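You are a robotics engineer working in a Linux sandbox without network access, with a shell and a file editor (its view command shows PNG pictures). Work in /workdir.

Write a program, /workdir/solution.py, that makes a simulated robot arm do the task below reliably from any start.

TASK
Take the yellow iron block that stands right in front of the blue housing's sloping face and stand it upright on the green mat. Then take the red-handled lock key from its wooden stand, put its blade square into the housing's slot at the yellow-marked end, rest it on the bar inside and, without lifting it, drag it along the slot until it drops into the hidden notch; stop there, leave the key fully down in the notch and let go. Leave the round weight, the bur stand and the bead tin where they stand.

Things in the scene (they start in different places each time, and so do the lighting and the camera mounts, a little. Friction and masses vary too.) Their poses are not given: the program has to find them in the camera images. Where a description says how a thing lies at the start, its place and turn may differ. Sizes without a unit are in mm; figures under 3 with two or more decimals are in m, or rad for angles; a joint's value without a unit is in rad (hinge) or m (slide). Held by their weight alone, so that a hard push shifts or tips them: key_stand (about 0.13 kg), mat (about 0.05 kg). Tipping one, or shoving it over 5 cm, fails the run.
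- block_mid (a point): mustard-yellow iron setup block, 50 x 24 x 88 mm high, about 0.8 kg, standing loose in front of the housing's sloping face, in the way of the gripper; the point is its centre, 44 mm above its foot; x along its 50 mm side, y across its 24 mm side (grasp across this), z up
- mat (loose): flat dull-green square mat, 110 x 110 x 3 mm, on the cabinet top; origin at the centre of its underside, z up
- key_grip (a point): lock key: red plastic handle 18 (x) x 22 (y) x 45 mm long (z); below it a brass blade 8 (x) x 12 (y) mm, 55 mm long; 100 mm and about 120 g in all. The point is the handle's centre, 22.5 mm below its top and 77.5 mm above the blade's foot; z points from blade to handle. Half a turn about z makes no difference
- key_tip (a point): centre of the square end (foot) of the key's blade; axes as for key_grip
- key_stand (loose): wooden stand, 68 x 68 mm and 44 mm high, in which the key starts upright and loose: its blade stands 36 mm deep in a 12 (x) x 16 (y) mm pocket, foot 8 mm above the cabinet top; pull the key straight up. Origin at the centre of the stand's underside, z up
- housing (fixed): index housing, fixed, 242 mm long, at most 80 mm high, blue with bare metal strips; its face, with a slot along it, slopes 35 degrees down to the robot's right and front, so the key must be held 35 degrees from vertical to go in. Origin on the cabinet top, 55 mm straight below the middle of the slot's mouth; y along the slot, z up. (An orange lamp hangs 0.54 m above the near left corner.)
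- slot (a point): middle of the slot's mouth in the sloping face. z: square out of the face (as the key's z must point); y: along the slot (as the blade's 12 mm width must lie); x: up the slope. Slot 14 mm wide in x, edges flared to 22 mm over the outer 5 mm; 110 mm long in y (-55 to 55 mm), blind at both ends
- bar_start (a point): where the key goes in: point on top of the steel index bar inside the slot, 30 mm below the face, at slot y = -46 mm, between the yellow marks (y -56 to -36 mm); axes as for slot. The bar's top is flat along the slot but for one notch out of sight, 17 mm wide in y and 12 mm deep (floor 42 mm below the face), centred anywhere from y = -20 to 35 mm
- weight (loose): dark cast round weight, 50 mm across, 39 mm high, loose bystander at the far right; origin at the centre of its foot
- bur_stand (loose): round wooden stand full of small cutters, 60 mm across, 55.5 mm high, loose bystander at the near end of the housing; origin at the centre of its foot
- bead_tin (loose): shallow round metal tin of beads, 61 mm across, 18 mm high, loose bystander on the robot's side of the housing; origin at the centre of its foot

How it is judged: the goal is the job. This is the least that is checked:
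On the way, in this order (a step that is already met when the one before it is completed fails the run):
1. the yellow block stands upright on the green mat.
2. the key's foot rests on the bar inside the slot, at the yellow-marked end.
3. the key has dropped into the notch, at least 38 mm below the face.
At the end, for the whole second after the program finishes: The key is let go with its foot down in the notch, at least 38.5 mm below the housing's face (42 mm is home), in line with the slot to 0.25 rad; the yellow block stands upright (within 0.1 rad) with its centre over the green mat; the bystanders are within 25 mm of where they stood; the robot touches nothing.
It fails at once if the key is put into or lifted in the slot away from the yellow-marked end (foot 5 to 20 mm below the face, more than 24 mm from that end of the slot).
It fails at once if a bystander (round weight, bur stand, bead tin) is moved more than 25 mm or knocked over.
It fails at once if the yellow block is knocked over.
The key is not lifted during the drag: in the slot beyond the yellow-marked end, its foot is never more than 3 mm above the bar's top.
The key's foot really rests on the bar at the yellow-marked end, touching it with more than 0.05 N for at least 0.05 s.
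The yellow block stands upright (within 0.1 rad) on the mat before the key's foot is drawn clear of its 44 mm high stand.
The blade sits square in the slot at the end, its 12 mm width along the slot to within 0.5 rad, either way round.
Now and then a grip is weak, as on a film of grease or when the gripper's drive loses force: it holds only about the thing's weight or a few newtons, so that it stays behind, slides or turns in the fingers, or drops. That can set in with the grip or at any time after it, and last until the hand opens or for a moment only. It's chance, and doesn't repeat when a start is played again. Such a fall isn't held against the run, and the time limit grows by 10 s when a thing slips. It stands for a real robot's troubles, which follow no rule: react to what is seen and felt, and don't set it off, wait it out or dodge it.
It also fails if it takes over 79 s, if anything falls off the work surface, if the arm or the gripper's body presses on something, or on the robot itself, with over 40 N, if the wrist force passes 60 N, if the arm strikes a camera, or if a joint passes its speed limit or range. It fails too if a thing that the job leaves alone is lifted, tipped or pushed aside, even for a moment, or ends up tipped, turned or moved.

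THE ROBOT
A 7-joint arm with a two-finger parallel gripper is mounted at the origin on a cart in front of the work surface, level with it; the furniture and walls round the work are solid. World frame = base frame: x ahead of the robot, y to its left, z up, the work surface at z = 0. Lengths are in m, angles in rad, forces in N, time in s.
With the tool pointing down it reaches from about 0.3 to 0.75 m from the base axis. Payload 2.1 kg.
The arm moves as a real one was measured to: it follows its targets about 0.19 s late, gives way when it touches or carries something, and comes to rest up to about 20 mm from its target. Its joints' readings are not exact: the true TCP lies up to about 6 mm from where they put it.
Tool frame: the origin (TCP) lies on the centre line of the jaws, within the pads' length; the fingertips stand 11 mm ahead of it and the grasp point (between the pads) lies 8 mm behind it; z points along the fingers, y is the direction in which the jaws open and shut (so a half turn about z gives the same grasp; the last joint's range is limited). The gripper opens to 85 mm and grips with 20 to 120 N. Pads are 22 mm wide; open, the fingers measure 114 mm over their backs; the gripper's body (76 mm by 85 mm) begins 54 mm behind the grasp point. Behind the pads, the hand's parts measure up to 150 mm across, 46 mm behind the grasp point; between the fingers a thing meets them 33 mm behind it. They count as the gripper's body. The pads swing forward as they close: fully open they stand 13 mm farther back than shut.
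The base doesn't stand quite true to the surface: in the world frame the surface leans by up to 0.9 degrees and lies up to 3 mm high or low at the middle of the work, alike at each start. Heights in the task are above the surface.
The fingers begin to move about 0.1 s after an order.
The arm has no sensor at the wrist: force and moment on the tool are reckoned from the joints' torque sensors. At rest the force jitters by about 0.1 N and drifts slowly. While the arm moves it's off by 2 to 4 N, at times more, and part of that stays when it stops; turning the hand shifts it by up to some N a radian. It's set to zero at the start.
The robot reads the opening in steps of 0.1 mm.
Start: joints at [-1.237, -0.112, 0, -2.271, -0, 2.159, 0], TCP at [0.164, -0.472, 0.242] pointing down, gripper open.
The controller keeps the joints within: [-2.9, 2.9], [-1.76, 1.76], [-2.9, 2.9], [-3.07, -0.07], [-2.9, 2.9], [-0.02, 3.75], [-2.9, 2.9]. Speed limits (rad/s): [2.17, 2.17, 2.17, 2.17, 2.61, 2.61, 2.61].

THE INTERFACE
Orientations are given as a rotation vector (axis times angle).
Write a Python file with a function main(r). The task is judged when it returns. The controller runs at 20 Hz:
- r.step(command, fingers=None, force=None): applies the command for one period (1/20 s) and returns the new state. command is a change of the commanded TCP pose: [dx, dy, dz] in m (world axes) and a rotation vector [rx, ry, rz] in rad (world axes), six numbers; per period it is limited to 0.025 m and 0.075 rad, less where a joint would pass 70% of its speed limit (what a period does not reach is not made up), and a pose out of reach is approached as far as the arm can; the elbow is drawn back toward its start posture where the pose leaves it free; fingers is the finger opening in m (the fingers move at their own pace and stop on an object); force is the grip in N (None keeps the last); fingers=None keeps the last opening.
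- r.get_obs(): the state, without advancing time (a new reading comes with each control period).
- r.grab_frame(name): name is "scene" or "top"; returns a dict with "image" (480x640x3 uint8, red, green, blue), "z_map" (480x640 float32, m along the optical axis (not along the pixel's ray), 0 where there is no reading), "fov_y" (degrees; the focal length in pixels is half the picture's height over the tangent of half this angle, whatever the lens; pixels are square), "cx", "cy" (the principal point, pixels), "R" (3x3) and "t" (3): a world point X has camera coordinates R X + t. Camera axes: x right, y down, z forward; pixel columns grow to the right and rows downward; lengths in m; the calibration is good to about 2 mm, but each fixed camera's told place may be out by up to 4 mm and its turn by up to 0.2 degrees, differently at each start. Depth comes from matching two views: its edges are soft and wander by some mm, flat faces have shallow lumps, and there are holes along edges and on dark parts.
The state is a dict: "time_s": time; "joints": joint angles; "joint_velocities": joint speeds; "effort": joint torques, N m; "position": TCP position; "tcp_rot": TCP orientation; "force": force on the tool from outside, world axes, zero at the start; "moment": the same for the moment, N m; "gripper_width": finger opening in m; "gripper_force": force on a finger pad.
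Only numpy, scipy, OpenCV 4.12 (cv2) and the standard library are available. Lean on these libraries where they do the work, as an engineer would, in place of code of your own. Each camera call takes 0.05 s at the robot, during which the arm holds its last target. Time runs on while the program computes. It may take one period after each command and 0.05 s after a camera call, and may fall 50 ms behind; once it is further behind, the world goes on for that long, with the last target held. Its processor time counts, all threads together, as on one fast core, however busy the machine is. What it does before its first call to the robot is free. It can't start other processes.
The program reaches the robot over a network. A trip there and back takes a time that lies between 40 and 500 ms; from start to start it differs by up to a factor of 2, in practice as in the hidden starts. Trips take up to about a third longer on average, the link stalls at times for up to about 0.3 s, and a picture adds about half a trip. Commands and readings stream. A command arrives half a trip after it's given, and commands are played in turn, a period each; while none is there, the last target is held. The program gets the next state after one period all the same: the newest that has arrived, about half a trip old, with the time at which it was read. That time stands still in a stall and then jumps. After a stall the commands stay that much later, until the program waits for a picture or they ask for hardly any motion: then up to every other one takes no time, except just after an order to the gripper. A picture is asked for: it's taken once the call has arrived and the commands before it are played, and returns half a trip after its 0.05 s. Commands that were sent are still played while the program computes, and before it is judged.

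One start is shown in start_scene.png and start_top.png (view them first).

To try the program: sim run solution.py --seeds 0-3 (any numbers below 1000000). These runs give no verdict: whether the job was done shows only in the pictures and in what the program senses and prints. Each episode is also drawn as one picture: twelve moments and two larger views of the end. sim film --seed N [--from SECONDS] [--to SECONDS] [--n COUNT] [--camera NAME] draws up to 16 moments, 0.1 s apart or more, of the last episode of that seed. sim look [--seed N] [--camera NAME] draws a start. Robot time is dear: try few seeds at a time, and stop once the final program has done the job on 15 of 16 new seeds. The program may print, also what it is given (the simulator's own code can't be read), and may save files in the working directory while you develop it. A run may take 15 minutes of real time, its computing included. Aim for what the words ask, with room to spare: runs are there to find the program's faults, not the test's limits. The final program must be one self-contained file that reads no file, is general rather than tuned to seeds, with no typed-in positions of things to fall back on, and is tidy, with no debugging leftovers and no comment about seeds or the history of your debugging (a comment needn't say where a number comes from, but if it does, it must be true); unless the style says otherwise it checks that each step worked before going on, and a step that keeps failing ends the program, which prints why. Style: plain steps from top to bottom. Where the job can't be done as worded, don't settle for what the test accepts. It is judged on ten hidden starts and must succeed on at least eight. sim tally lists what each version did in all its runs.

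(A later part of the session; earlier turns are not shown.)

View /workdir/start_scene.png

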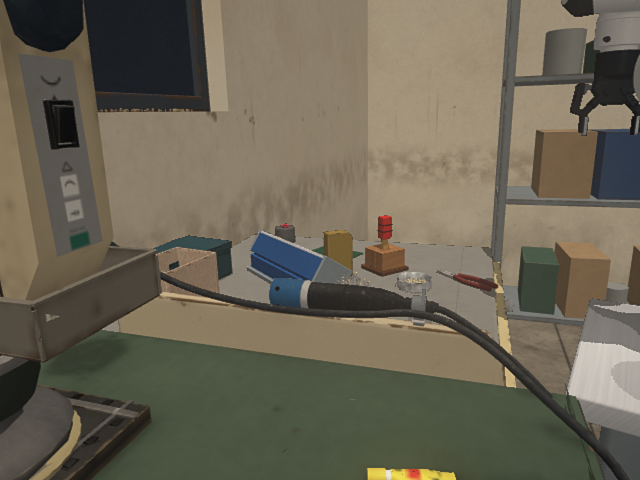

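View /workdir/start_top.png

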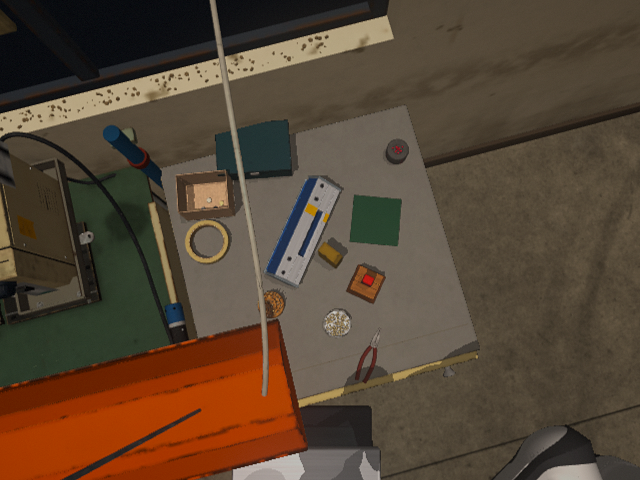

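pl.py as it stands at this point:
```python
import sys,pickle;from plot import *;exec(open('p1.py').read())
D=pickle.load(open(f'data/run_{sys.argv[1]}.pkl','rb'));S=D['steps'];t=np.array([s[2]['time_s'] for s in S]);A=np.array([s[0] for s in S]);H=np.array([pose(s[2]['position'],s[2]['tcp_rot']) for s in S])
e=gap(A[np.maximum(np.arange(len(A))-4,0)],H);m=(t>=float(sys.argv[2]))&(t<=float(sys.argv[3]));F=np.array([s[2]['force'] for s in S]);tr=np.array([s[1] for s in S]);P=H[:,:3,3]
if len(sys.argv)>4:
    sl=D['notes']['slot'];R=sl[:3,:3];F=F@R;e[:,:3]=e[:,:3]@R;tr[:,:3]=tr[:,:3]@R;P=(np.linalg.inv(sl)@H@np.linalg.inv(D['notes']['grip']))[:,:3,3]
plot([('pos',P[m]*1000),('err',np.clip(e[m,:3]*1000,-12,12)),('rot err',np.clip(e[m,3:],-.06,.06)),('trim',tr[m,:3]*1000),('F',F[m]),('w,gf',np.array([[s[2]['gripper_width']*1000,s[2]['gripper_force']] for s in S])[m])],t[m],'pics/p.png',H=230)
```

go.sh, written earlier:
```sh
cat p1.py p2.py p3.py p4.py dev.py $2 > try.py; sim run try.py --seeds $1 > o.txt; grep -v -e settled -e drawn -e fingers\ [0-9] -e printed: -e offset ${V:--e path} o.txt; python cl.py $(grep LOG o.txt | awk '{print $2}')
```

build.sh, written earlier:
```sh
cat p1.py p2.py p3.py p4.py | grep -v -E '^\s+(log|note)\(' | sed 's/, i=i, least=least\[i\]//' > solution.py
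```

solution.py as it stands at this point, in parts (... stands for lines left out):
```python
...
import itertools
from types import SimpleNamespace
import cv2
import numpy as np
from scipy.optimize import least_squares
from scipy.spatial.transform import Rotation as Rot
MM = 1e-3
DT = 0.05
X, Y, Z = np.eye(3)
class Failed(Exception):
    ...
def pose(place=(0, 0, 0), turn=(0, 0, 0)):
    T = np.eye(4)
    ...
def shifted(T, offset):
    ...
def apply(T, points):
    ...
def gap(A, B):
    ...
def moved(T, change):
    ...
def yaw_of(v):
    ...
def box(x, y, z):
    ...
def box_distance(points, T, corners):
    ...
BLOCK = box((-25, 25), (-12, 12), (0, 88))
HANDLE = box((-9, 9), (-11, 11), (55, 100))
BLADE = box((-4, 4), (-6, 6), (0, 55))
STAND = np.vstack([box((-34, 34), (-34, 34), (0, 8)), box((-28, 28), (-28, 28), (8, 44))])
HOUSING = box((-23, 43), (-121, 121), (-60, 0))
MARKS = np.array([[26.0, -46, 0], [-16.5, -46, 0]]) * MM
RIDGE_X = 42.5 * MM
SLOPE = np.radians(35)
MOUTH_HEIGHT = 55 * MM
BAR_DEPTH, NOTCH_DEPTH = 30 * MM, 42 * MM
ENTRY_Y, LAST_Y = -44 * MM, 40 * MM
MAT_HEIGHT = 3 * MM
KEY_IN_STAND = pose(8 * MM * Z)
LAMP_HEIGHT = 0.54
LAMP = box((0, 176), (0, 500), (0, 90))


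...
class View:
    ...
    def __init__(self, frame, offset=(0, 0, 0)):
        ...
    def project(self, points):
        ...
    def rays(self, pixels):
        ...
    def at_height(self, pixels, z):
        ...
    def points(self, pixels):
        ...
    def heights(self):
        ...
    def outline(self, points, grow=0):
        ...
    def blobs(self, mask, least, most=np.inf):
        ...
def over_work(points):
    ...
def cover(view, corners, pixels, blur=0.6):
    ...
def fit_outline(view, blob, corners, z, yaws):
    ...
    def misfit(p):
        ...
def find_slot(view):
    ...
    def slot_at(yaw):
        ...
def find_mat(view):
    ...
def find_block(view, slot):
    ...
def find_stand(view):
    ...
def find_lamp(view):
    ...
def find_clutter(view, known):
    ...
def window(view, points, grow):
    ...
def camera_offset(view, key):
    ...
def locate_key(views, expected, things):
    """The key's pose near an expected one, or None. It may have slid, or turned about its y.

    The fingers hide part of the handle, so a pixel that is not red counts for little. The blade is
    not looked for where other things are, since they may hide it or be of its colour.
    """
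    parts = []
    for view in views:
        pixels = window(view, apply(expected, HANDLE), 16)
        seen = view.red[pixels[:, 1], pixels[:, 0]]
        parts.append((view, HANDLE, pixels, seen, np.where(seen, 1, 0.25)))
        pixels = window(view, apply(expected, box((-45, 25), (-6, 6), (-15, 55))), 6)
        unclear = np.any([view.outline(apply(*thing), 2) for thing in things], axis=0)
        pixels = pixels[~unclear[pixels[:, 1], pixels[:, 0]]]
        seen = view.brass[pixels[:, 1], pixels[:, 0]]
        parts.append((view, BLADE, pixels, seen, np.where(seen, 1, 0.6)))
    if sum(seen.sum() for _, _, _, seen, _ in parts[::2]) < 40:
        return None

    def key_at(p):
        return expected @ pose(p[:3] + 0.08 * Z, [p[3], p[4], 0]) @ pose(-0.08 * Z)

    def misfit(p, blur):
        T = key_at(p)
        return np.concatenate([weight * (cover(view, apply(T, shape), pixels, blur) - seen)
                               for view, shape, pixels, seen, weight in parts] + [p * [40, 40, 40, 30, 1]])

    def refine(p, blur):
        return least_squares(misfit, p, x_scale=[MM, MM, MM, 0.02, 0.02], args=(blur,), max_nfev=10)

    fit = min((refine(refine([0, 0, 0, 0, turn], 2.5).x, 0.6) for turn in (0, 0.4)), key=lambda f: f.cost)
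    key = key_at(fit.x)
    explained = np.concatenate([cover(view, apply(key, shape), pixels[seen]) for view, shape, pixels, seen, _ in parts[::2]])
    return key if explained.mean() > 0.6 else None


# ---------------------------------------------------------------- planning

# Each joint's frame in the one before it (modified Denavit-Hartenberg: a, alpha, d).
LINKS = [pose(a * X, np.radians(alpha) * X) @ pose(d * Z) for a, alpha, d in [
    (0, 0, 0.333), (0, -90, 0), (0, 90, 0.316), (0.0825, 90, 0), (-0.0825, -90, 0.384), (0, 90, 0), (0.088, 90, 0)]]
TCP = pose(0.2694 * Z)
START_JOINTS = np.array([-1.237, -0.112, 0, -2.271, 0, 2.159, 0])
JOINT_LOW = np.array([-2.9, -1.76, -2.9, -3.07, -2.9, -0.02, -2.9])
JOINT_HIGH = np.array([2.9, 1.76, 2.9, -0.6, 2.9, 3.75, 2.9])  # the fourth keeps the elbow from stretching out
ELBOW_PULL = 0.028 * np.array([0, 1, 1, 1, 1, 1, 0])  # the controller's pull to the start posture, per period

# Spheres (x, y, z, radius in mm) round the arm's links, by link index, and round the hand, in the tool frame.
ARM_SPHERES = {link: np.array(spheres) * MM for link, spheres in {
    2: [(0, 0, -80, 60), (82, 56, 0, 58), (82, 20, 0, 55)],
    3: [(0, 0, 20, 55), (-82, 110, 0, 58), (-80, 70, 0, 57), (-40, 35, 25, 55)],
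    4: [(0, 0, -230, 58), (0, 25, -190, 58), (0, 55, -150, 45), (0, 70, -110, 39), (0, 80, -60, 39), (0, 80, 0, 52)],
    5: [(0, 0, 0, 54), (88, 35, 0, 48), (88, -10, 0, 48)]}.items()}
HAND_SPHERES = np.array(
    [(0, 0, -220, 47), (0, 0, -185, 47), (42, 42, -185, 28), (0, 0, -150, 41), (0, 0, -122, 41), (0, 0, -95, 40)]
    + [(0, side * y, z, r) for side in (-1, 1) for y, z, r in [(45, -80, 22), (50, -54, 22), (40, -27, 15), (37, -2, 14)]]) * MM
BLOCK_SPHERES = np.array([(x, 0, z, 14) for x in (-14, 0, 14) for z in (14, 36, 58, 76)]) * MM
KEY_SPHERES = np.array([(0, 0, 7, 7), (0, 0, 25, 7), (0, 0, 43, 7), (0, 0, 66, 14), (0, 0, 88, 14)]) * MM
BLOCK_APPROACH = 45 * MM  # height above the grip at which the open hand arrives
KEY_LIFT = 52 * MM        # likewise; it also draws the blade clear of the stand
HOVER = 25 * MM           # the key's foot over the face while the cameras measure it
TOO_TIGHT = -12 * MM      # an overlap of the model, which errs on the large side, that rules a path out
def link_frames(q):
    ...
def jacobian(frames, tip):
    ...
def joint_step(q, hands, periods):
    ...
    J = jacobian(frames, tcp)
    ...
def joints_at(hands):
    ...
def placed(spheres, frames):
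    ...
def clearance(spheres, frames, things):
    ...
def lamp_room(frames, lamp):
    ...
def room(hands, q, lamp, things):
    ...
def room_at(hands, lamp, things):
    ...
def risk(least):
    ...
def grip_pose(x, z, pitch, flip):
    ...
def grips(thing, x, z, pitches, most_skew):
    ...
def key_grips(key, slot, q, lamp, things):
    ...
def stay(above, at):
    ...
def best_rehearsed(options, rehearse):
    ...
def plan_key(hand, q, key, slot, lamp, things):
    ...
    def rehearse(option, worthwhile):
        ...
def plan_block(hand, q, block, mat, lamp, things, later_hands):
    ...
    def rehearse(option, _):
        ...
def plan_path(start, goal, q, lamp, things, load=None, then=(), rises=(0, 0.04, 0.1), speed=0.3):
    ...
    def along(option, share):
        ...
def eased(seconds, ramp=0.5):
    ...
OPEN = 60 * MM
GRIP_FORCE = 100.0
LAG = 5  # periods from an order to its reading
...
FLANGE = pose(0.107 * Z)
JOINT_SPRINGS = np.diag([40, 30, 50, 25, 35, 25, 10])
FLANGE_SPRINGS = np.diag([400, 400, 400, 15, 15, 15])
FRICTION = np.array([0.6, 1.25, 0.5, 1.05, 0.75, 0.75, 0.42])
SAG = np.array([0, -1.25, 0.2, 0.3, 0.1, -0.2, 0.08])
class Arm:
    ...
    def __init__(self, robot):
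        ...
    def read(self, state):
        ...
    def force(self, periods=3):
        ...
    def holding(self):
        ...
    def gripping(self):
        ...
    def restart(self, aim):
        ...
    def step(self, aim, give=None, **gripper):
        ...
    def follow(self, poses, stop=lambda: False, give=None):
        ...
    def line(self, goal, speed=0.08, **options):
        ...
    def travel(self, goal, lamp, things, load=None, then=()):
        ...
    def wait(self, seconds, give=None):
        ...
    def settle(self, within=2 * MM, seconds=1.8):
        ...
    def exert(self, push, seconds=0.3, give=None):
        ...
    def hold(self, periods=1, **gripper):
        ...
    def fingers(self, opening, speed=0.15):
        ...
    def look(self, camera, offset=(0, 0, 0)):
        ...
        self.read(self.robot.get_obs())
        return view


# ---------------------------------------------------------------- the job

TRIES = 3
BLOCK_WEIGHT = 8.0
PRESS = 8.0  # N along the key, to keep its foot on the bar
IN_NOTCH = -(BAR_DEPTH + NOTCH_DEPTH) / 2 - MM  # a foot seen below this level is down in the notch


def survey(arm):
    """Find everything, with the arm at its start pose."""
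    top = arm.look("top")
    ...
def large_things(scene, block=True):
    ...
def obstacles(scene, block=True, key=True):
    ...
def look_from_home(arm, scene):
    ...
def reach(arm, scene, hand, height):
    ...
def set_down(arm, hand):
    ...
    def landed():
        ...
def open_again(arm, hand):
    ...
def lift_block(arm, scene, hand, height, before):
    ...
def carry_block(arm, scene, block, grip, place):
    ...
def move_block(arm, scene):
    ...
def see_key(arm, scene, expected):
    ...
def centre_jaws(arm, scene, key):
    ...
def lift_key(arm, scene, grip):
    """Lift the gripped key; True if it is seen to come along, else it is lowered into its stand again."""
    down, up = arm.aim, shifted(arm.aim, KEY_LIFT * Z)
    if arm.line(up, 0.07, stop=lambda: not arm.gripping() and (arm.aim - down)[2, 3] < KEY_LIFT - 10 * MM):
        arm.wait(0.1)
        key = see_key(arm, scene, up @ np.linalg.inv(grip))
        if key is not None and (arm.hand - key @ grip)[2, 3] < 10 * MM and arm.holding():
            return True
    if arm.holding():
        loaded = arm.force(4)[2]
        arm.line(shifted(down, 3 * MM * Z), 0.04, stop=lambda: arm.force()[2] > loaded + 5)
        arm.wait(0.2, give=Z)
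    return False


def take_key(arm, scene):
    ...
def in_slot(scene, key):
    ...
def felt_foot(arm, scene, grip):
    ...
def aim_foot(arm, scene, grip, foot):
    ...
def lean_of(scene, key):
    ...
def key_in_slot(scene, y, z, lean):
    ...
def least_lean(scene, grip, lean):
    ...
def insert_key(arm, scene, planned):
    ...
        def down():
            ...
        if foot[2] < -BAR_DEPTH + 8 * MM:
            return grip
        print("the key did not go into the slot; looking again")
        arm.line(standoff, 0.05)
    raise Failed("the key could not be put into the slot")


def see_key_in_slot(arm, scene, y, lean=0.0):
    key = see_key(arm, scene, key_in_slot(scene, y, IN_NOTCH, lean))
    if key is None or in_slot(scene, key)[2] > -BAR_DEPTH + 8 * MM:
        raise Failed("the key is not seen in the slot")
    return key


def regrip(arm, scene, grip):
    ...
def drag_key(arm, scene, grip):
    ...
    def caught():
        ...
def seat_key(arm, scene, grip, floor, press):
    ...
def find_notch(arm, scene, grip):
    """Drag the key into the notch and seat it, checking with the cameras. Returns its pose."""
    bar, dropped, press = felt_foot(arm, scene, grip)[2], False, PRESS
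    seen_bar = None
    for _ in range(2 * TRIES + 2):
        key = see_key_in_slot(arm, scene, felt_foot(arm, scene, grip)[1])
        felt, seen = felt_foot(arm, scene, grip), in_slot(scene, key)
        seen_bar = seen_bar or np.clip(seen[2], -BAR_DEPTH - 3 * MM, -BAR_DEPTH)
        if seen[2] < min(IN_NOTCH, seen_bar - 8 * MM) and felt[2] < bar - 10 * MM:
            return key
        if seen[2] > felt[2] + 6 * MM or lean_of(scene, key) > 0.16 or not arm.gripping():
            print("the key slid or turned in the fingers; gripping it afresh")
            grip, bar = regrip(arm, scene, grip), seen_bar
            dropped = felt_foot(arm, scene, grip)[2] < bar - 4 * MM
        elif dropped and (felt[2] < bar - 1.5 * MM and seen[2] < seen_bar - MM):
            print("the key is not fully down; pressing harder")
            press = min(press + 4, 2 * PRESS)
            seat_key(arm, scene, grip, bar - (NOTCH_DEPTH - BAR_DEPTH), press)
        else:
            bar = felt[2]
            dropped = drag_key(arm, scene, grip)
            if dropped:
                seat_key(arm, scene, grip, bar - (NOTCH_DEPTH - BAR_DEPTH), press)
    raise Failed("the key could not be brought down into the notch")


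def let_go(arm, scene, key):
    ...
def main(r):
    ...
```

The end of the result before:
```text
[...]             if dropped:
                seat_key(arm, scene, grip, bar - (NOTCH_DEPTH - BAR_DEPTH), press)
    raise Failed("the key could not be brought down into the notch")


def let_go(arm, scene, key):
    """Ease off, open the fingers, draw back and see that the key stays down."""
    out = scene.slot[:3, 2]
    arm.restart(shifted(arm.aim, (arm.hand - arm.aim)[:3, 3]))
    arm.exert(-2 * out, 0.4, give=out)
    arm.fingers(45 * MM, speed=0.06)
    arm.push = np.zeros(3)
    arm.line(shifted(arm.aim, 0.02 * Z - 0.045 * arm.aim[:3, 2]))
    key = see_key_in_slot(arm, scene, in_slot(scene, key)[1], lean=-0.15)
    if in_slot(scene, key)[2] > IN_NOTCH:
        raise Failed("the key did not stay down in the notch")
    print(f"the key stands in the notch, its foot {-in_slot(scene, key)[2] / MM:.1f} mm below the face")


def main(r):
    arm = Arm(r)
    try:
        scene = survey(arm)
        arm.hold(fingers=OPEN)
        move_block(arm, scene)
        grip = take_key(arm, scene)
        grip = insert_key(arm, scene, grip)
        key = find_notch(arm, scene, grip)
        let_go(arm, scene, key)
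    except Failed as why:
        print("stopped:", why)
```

```bash
cd /workdir; python - <<'E'
def rep(a,b):
    global s
    assert s.count(a)==1,a
    s=s.replace(a,b)
s=open('p4.py').read()
rep('''            grip, bar = regrip(arm, scene, grip), seen_bar
            dropped = felt_foot(arm, scene, grip)[2] < bar - 4 * MM''','''            grip, bar = regrip(arm, scene, grip), seen_bar + 2 * MM
            dropped = felt_foot(arm, scene, grip)[2] < seen_bar - 4 * MM''')
rep('''def see_key_in_slot(arm, scene, y, lean=0.0):
''','''def see_key_in_slot(arm, scene, y, lean=0.0):
    """The key's pose as the cameras see it in the slot, near y."""
''')
rep('''    bar, dropped, press = felt_foot(arm, scene, grip)[2], False, PRESS
    seen_bar = None
''','''    bar, seen_bar = felt_foot(arm, scene, grip)[2], None  # the bar's level by the joints and by the cameras
    dropped, press = False, PRESS
''')
rep("BLOCK_WEIGHT = 8.0\n","BLOCK_WEIGHT = 8.0  # N\n")
open('p4.py','w').write(s)
s=open('p2.py').read()
rep('''    + [(0, side * y, z, r) for side in (-1, 1) for y, z, r in [(45''','''    + [(0, side * y, z, r) for side in (-1, 1)
       for y, z, r in [(45''')
open('p2.py','w').write(s)
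E
bash build.sh; python -m pyflakes solution.py; sim run solution.py --seeds 200-207
```

```text
seed 200: ran (42.74 s, 1.98 s of it while the program computed)
  peaks (forces smoothed over 0.04 s; joint_speed as a share of its limit): {'wrist_N': 9.93, 'joint_speed': 0.49}
  printed:
    the block stands on the mat, 27 mm from its middle
    the key stands in the notch, its foot 42.9 mm below the face
seed 201: ran (44.83 s, 1.72 s of it while the program computed)
  peaks (forces smoothed over 0.04 s; joint_speed as a share of its limit): {'wrist_N': 7.75, 'joint_speed': 0.48}
  printed:
    the block stands on the mat, 3 mm from its middle
    the key stands in the notch, its foot 42.9 mm below the face
seed 202: ran (42.32 s, 1.88 s of it while the program computed)
  peaks (forces smoothed over 0.04 s; joint_speed as a share of its limit): {'wrist_N': 12.76, 'joint_speed': 0.52}
  printed:
    the block stands on the mat, 7 mm from its middle
    the key stands in the notch, its foot 43.5 mm below the face
seed 203: ran (45.43 s, 2.02 s of it while the program computed)
  peaks (forces smoothed over 0.04 s; joint_speed as a share of its limit): {'wrist_N': 9.08, 'joint_speed': 0.5}
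  printed:
    the block stands on the mat, 5 mm from its middle
    the key stands in the notch, its foot 46.0 mm below the face
seed 204: ran (43.08 s, 1.91 s of it while the program computed)
  peaks (forces smoothed over 0.04 s; joint_speed as a share of its limit): {'wrist_N': 9.44, 'joint_speed': 0.53}
  printed:
    the block stands on the mat, 34 mm from its middle
    the key did not go into the slot; looking again
    the key stands in the notch, its foot 42.6 mm below the face
seed 205: ran (39.96 s, 1.77 s of it while the program computed)
  peaks (forces smoothed over 0.04 s; joint_speed as a share of its limit): {'wrist_N': 9.55, 'joint_speed': 0.48}
  printed:
    the block stands on the mat, 2 mm from its middle
    the key stands in the notch, its foot 42.0 mm below the face
seed 206: ran (40.63 s, 1.66 s of it while the program computed)
  peaks (forces smoothed over 0.04 s; joint_speed as a share of its limit): {'wrist_N': 8.79, 'joint_speed': 0.49}
  printed:
    the block stands on the mat, 28 mm from its middle
    the key stands in the notch, its foot 44.4 mm below the face
seed 207: ran (44.13 s, 1.79 s of it while the program computed)
  peaks (forces smoothed over 0.04 s; joint_speed as a share of its limit): {'wrist_N': 11.74, 'joint_speed': 0.5}
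  printed:
    the block stands on the mat, 25 mm from its middle
    the key stands in the notch, its foot 43.2 mm below the face
seed 200 drawn, picture: /workdir/pics/film_100_200.png
seed 201 drawn, picture: /workdir/pics/film_100_201.png
seed 202 drawn, picture: /workdir/pics/film_100_202.png
seed 203 drawn, picture: /workdir/pics/film_100_203.png
seed 204 drawn, picture: /workdir/pics/film_100_204.png
seed 205 drawn, picture: /workdir/pics/film_100_205.png
seed 206 drawn, picture: /workdir/pics/film_100_206.png
seed 207 drawn, picture: /workdir/pics/film_100_207.png
8 run
```

```bash
cd /workdir; sim tally | tail -2; sim film --seed 204 --from 26 --to 35 --n 16 --camera scene
```

View /workdir/pics/film_100_203.png

```text
version 18, try.py: 1 runs, on seeds 103; peak wrist force 11 N, highest fall 0 mm, largest shift of a thing to be left alone 6 mm
version 19, solution.py as it stands: 8 runs, on seeds 200-207; peak wrist force 13 N, highest fall 0 mm, largest shift of a thing to be left alone 4 mm
picture: /workdir/pics/part_1_204.png
```

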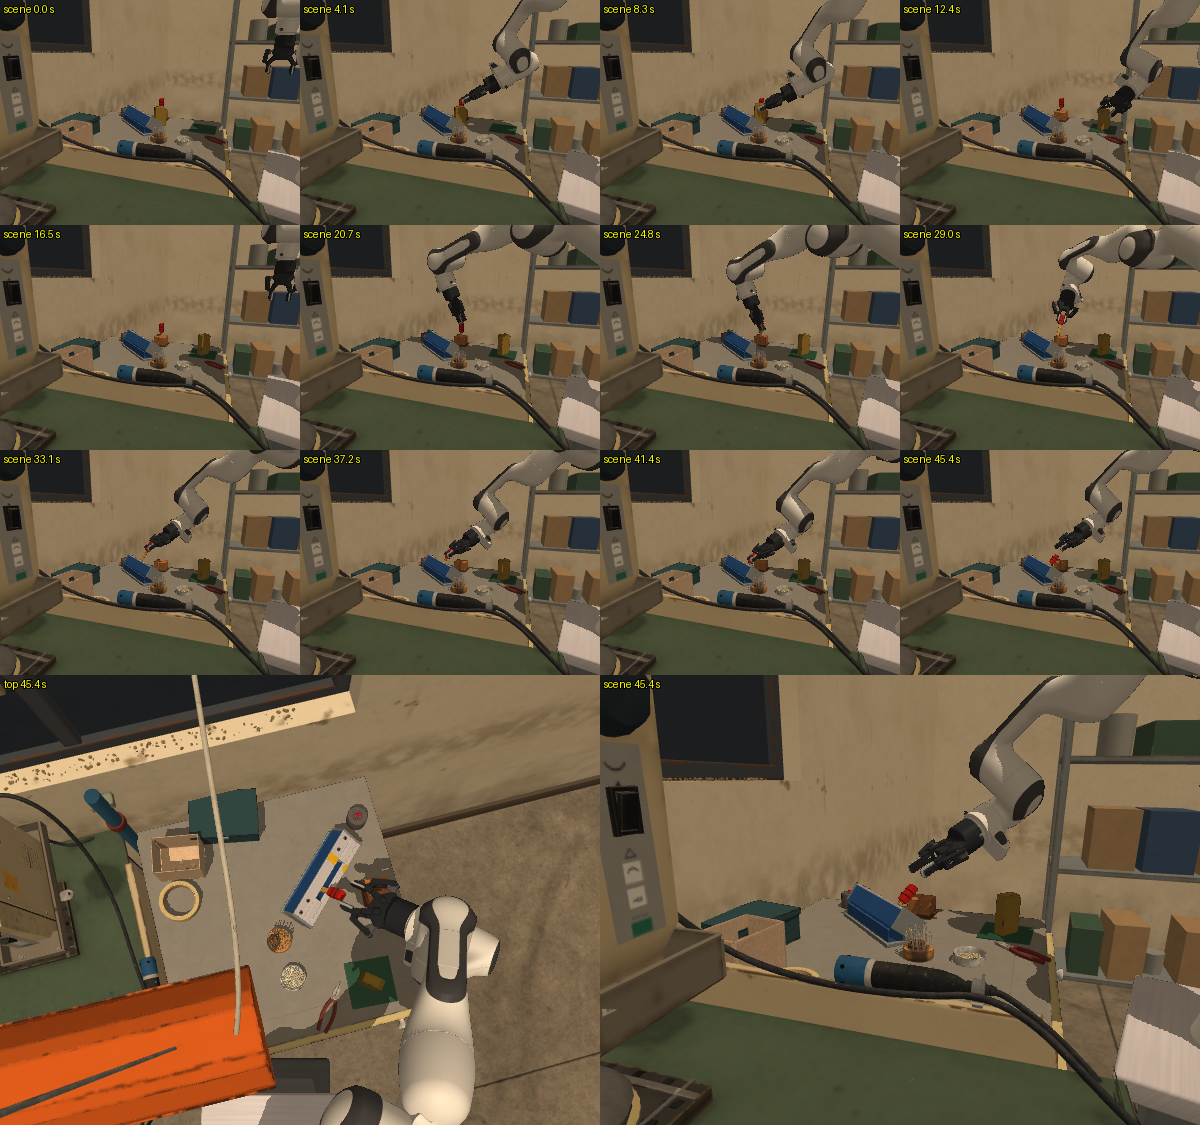

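View /workdir/pics/part_1_204.png

```bash
cd /workdir; bash go.sh 204; python pl.py $(grep LOG o.txt | awk '{print $2}') 27 38 s
```

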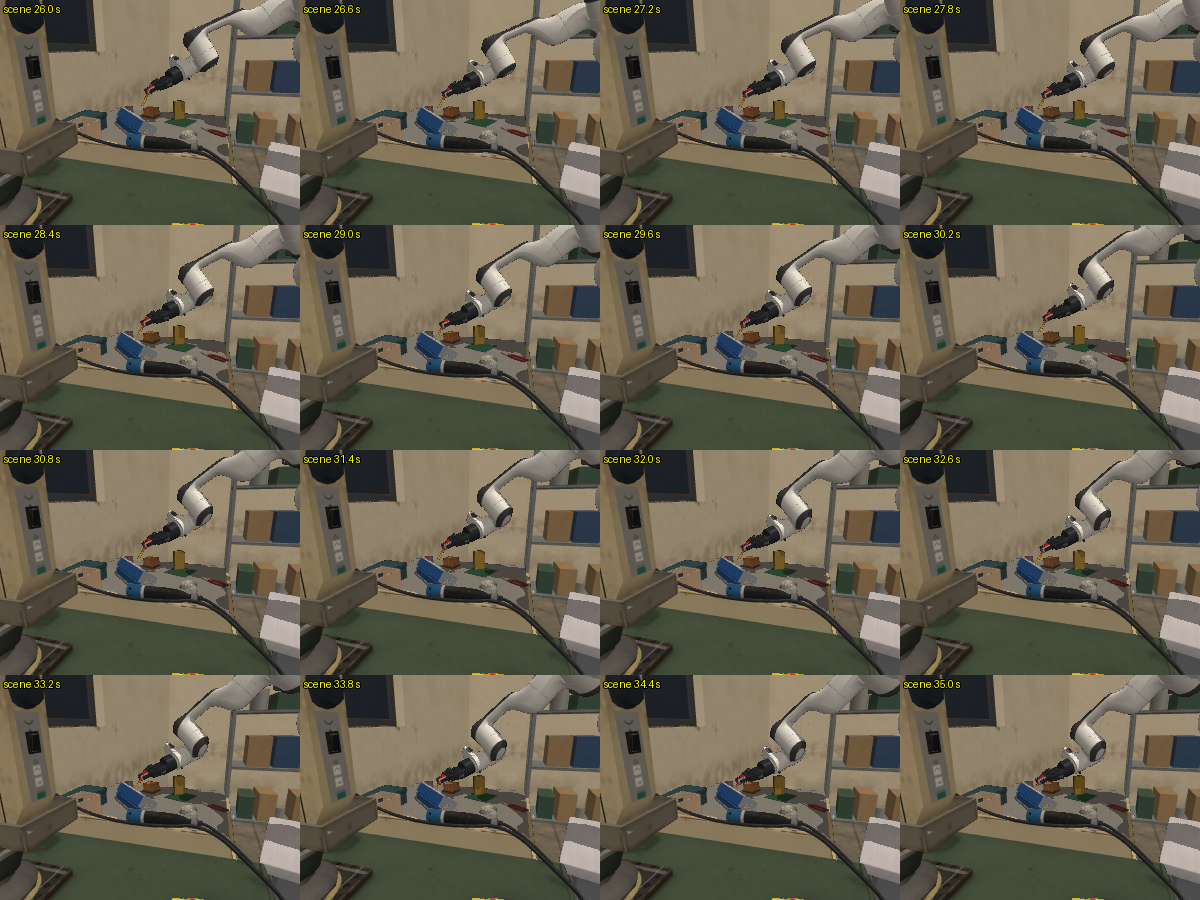

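```text
seed 204: ran (45.13 s, 1.86 s of it while the program computed)
  peaks (forces smoothed over 0.04 s; joint_speed as a share of its limit): {'wrist_N': 10.03, 'joint_speed': 0.53}
    0.5 grip 50 1 2 [27. 40.] 0.86
    0.5 place 0.0 52.0
    the grip is weak; gripping afresh
    9.0 weight 7.6 risen 0.56 0.016
    12.4 landed [ 0.001  0.     0.002 -0.     0.004  0.003]
    17.0 block on mat [-23. -25.  -3.] [ 4.7 -3.7]
    the block stands on the mat, 34 mm from its middle
    17.3 grip 35 0 4 [14. -3. 47. 23. 18. 21.] 1.22
    23.5 key fit [ 3.  -4.2 -2.3] [-0.002  0.042] [36, 3, 110, 0] 0.99
    23.5 pushed -4.2
    26.3 key fit [ 2.9 -5.   0.7] [-0.003  0.038] [44, 123, 110, 0] 0.98
    29.1 key fit [-0.7 -3.4  6.1] [0.006 0.016] [104, 134, 180, 28] 0.99
    31.2 touch [ -0.4 -48.8   0. ] [-0.8  0.6  5.1]
    the key did not go into the slot; looking again
    32.8 key fit [ 1.8 -3.   2.5] [0.001 0.025] [105, 132, 176, 14] 0.98
    36.1 touch [  1.2 -45.8 -27.4] [-0.2  1.4  5.7]
    36.6 key fit [-1.6 -3.4  6.1] [ 0.002 -0.035] [121, 37, 167, 0] 0.92
    36.6 felt [  1.3 -48.4 -27.5] seen [  1.2 -49.  -30.8]
    37.2 bar [  1.  -46.8 -27.5]
    39.4 drop True [  1.1  -5.8 -30.7]
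    41.0 key fit [-1.8 -1.6 -5.6] [ 0.006 -0.022] [114, 6, 162, 0] 0.98
    41.0 felt [  0.9  -7.7 -39.6] seen [ -0.   -9.  -42.6]
    43.8 key fit [-1.5  2.6 -5.3] [-0.003  0.005] [275, 2, 191, 0] 0.99
    43.8 final [  2.2  -6.6 -42.5] [ 0.12 -0.08 -0.  ]
    the key stands in the notch, its foot 42.5 mm below the face
    LOG b541
1 run
b541 [ 0.246 -0.027] [ 23.9  48.1  56.4 197.9] [19.8 19.4 19.2 19.2] gf [0.0, 10.0, 20.0, 30.0, 40.0, 60.0, 100.0]
```

```bash
cd /workdir; sed -i 's/ENTRY_Y, LAST_Y = -44 \* MM/ENTRY_Y, LAST_Y = -42 * MM/' p1.py; sed -i 's/(arm.hand - key @ grip)\[2, 3\] < 10 \* MM/(arm.hand - key @ grip)[2, 3] < 7 * MM/' p4.py; bash build.sh; python -m pyflakes solution.py; sim run solution.py --seeds 300-307 | grep -v -e drawn, -e printed:
```

```text
seed 300: ran (41.35 s, 1.6 s of it while the program computed)
  peaks (forces smoothed over 0.04 s; joint_speed as a share of its limit): {'wrist_N': 10.2, 'joint_speed': 0.54}
    the block stands on the mat, 30 mm from its middle
    the key stands in the notch, its foot 42.0 mm below the face
seed 301: ran (45.86 s, 1.88 s of it while the program computed)
  peaks (forces smoothed over 0.04 s; joint_speed as a share of its limit): {'wrist_N': 8.26, 'joint_speed': 0.48}
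    the block stands on the mat, 1 mm from its middle
    the key stands in the notch, its foot 42.7 mm below the face
seed 302: ran (46.21 s, 1.72 s of it while the program computed)
  peaks (forces smoothed over 0.04 s; joint_speed as a share of its limit): {'wrist_N': 9.06, 'joint_speed': 0.49}
    the block stands on the mat, 20 mm from its middle
    the key stands in the notch, its foot 42.9 mm below the face
seed 303: ran (43.86 s, 2.1 s of it while the program computed)
  peaks (forces smoothed over 0.04 s; joint_speed as a share of its limit): {'wrist_N': 8.83, 'joint_speed': 0.61}
    the block stands on the mat, 22 mm from its middle
    the key stands in the notch, its foot 44.4 mm below the face
seed 304: ran (45.49 s, 2.29 s of it while the program computed)
  peaks (forces smoothed over 0.04 s; joint_speed as a share of its limit): {'wrist_N': 10.3, 'joint_speed': 0.53}
    the block stands on the mat, 19 mm from its middle
    the key stands in the notch, its foot 41.3 mm below the face
seed 305: ran (41.98 s, 3.32 s of it while the program computed)
  peaks (forces smoothed over 0.04 s; joint_speed as a share of its limit): {'wrist_N': 9.28, 'joint_speed': 0.46}
    the block stands on the mat, 27 mm from its middle
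    the key stands in the notch, its foot 42.0 mm below the face
seed 306: ran (48.43 s, 1.76 s of it while the program computed)
  peaks (forces smoothed over 0.04 s; joint_speed as a share of its limit): {'wrist_N': 9.14, 'joint_speed': 0.53}
    the grip is weak; gripping afresh
    the block stands on the mat, 1 mm from its middle
    the key stands in the notch, its foot 44.4 mm below the face
seed 307: ran (44.6 s, 2.17 s of it while the program computed)
  peaks (forces smoothed over 0.04 s; joint_speed as a share of its limit): {'wrist_N': 11.66, 'joint_speed': 0.5}
    the block stands on the mat, 30 mm from its middle
    the key stands in the notch, its foot 44.2 mm below the face
8 run
```

```bash
cd /workdir; sim run solution.py --seeds 308-315 | grep -v -e printed: ; sim tally | tail -2
```

```text
seed 308: ran (37.63 s, 1.68 s of it while the program computed)
  peaks (forces smoothed over 0.04 s; joint_speed as a share of its limit): {'wrist_N': 9.89, 'joint_speed': 0.47}
    the block stands on the mat, 2 mm from its middle
    the key stands in the notch, its foot 42.5 mm below the face
seed 309: ran (43.66 s, 1.88 s of it while the program computed)
  peaks (forces smoothed over 0.04 s; joint_speed as a share of its limit): {'wrist_N': 9.79, 'joint_speed': 0.5}
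    the block stands on the mat, 9 mm from its middle
    the key stands in the notch, its foot 44.3 mm below the face
seed 310: ran (45.13 s, 2.18 s of it while the program computed)
  peaks (forces smoothed over 0.04 s; joint_speed as a share of its limit): {'wrist_N': 13.05, 'joint_speed': 0.51}
    the block stands on the mat, 1 mm from its middle
    the key stands in the notch, its foot 43.6 mm below the face
seed 311: ran (47.1 s, 2.01 s of it while the program computed)
  peaks (forces smoothed over 0.04 s; joint_speed as a share of its limit): {'wrist_N': 9.37, 'joint_speed': 0.51}
    the block stands on the mat, 5 mm from its middle
    the key stands in the notch, its foot 43.2 mm below the face
seed 312: ran (42.94 s, 1.78 s of it while the program computed)
  peaks (forces smoothed over 0.04 s; joint_speed as a share of its limit): {'wrist_N': 9.04, 'joint_speed': 0.5}
    the block stands on the mat, 28 mm from its middle
    the key stands in the notch, its foot 42.8 mm below the face
seed 313: ran (48.38 s, 1.74 s of it while the program computed)
  peaks (forces smoothed over 0.04 s; joint_speed as a share of its limit): {'wrist_N': 9.5, 'joint_speed': 0.48}
    the block stands on the mat, 2 mm from its middle
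    the key stands in the notch, its foot 42.5 mm below the face
seed 314: ran (46.29 s, 1.62 s of it while the program computed)
  peaks (forces smoothed over 0.04 s; joint_speed as a share of its limit): {'wrist_N': 10.13, 'joint_speed': 0.48}
    the block stands on the mat, 21 mm from its middle
    the grip is weak; gripping afresh
    the grip is weak; gripping afresh
    the key stands in the notch, its foot 42.6 mm below the face
seed 315: ran (46.78 s, 1.69 s of it while the program computed)
  peaks (forces smoothed over 0.04 s; joint_speed as a share of its limit): {'wrist_N': 11.08, 'joint_speed': 0.52}
    the block stands on the mat, 31 mm from its middle
    the key stands in the notch, its foot 44.8 mm below the face
seed 308 drawn, picture: /workdir/pics/film_117_308.png
seed 309 drawn, picture: /workdir/pics/film_117_309.png
seed 310 drawn, picture: /workdir/pics/film_117_310.png
seed 311 drawn, picture: /workdir/pics/film_117_311.png
seed 312 drawn, picture: /workdir/pics/film_117_312.png
seed 313 drawn, picture: /workdir/pics/film_117_313.png
seed 314 drawn, picture: /workdir/pics/film_117_314.png
seed 315 drawn, picture: /workdir/pics/film_117_315.png
8 run
version 20, try.py: 1 runs, on seeds 204; peak wrist force 10 N, highest fall 0 mm, largest shift of a thing to be left alone 0 mm
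version 21, solution.py as it stands: 16 runs, on seeds 300-315; peak wrist force 13 N, highest fall 0 mm, largest shift of a thing to be left alone 3 mm
```

```bash
cd /workdir; python - <<'E'
import cv2,glob,numpy as np,os
t=[]
for s in range(300,316):
    im=cv2.imread(max(glob.glob(f'pics/film_*_{s}.png'),key=os.path.getmtime))
    a=im[790:1040,220:460];b=im[790:1040,800:1080];c=np.hstack([a,b]);cv2.putText(c,str(s),(4,18),0,.6,(0,255,255),2);t.append(c)
cv2.imwrite('pics/ends.png',np.vstack([np.hstack(t[i:i+4]) for i in range(0,16,4)]))
E
sed -n 1,12p solution.py; wc -l solution.py; grep -n -E "open\(|pickle|seed" solution.py
```

View /workdir/pics/ends.png

```text
"""Stand the yellow block on the mat, then put the lock key into the slot and drag it into the notch.

The lamp hangs in the forearm's way, so both things are gripped with the hand leaning to the robot's
right. The leans and the paths are chosen with a sphere model of the arm. Poses are 4 x 4 matrices.
"""
import itertools
from types import SimpleNamespace

import cv2
import numpy as np
from scipy.optimize import least_squares
from scipy.spatial.transform import Rotation as Rot
1074 solution.py
```

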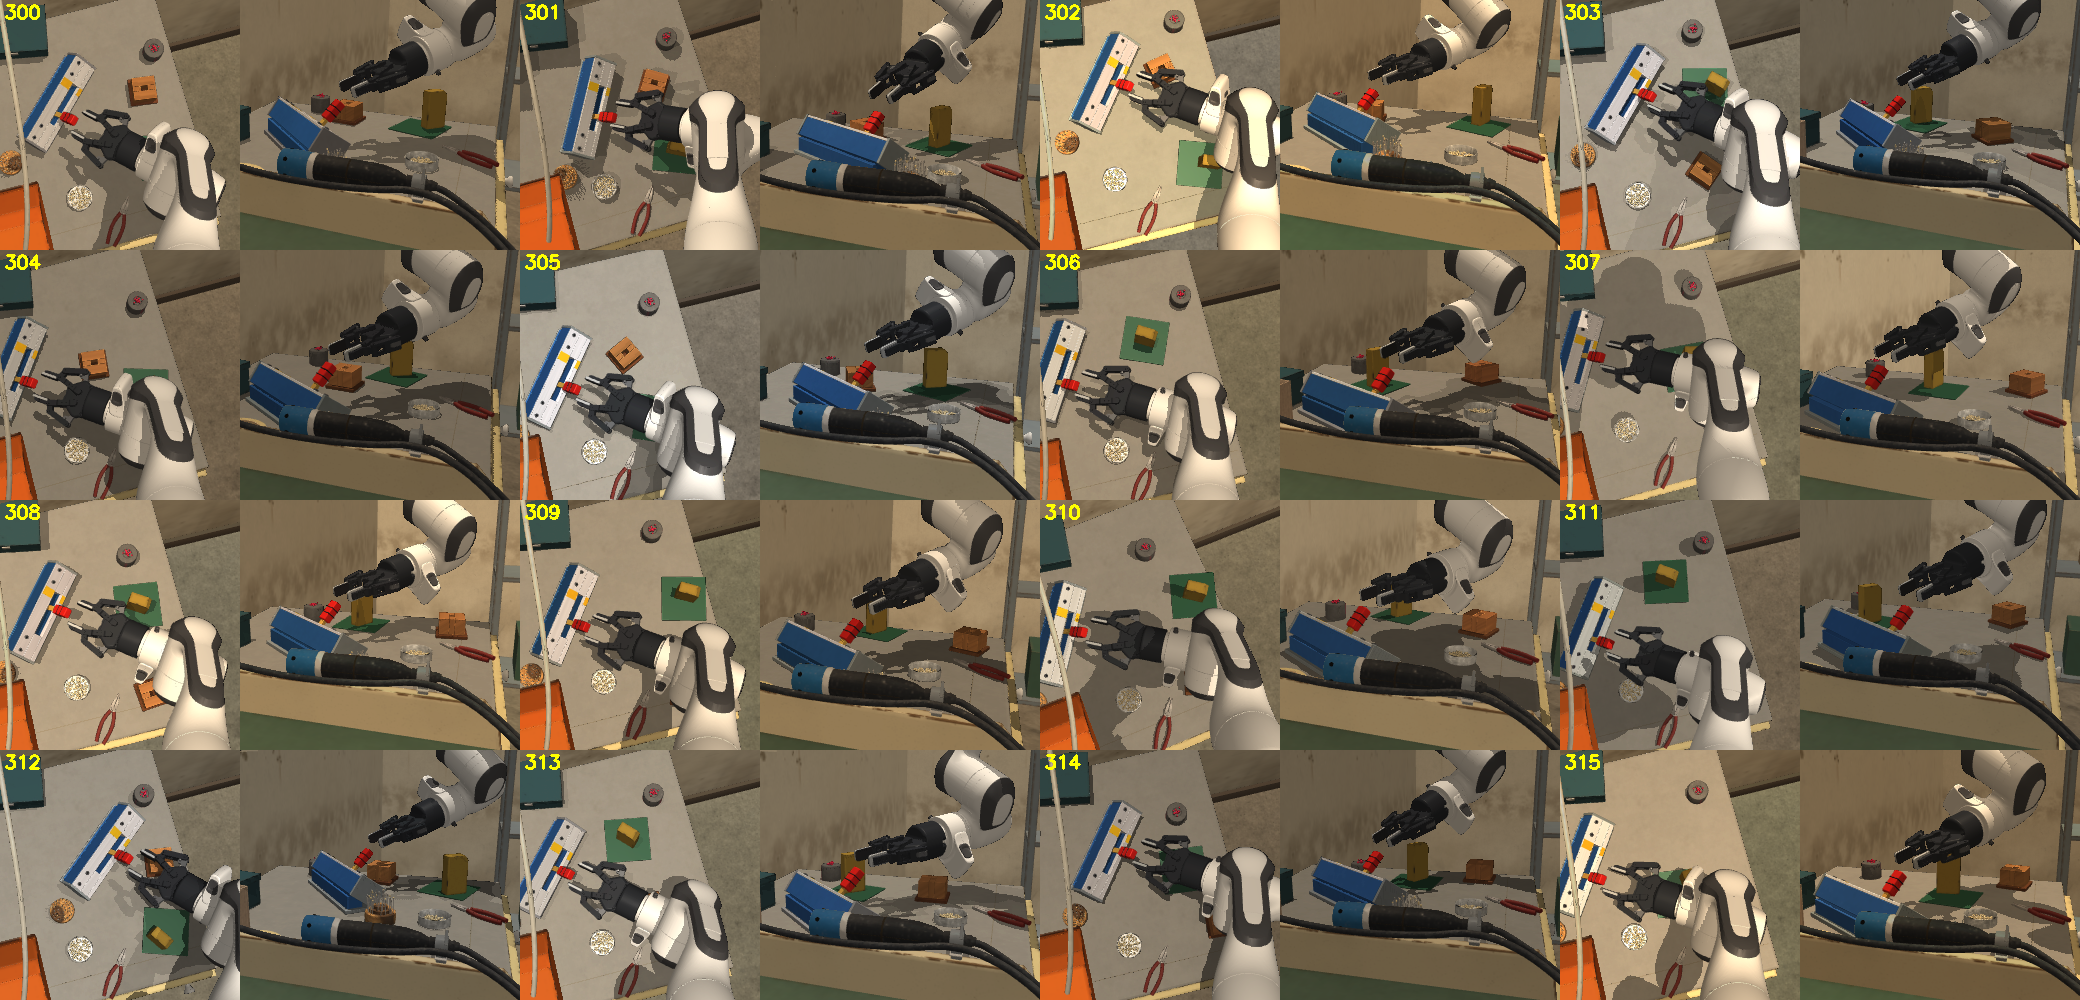

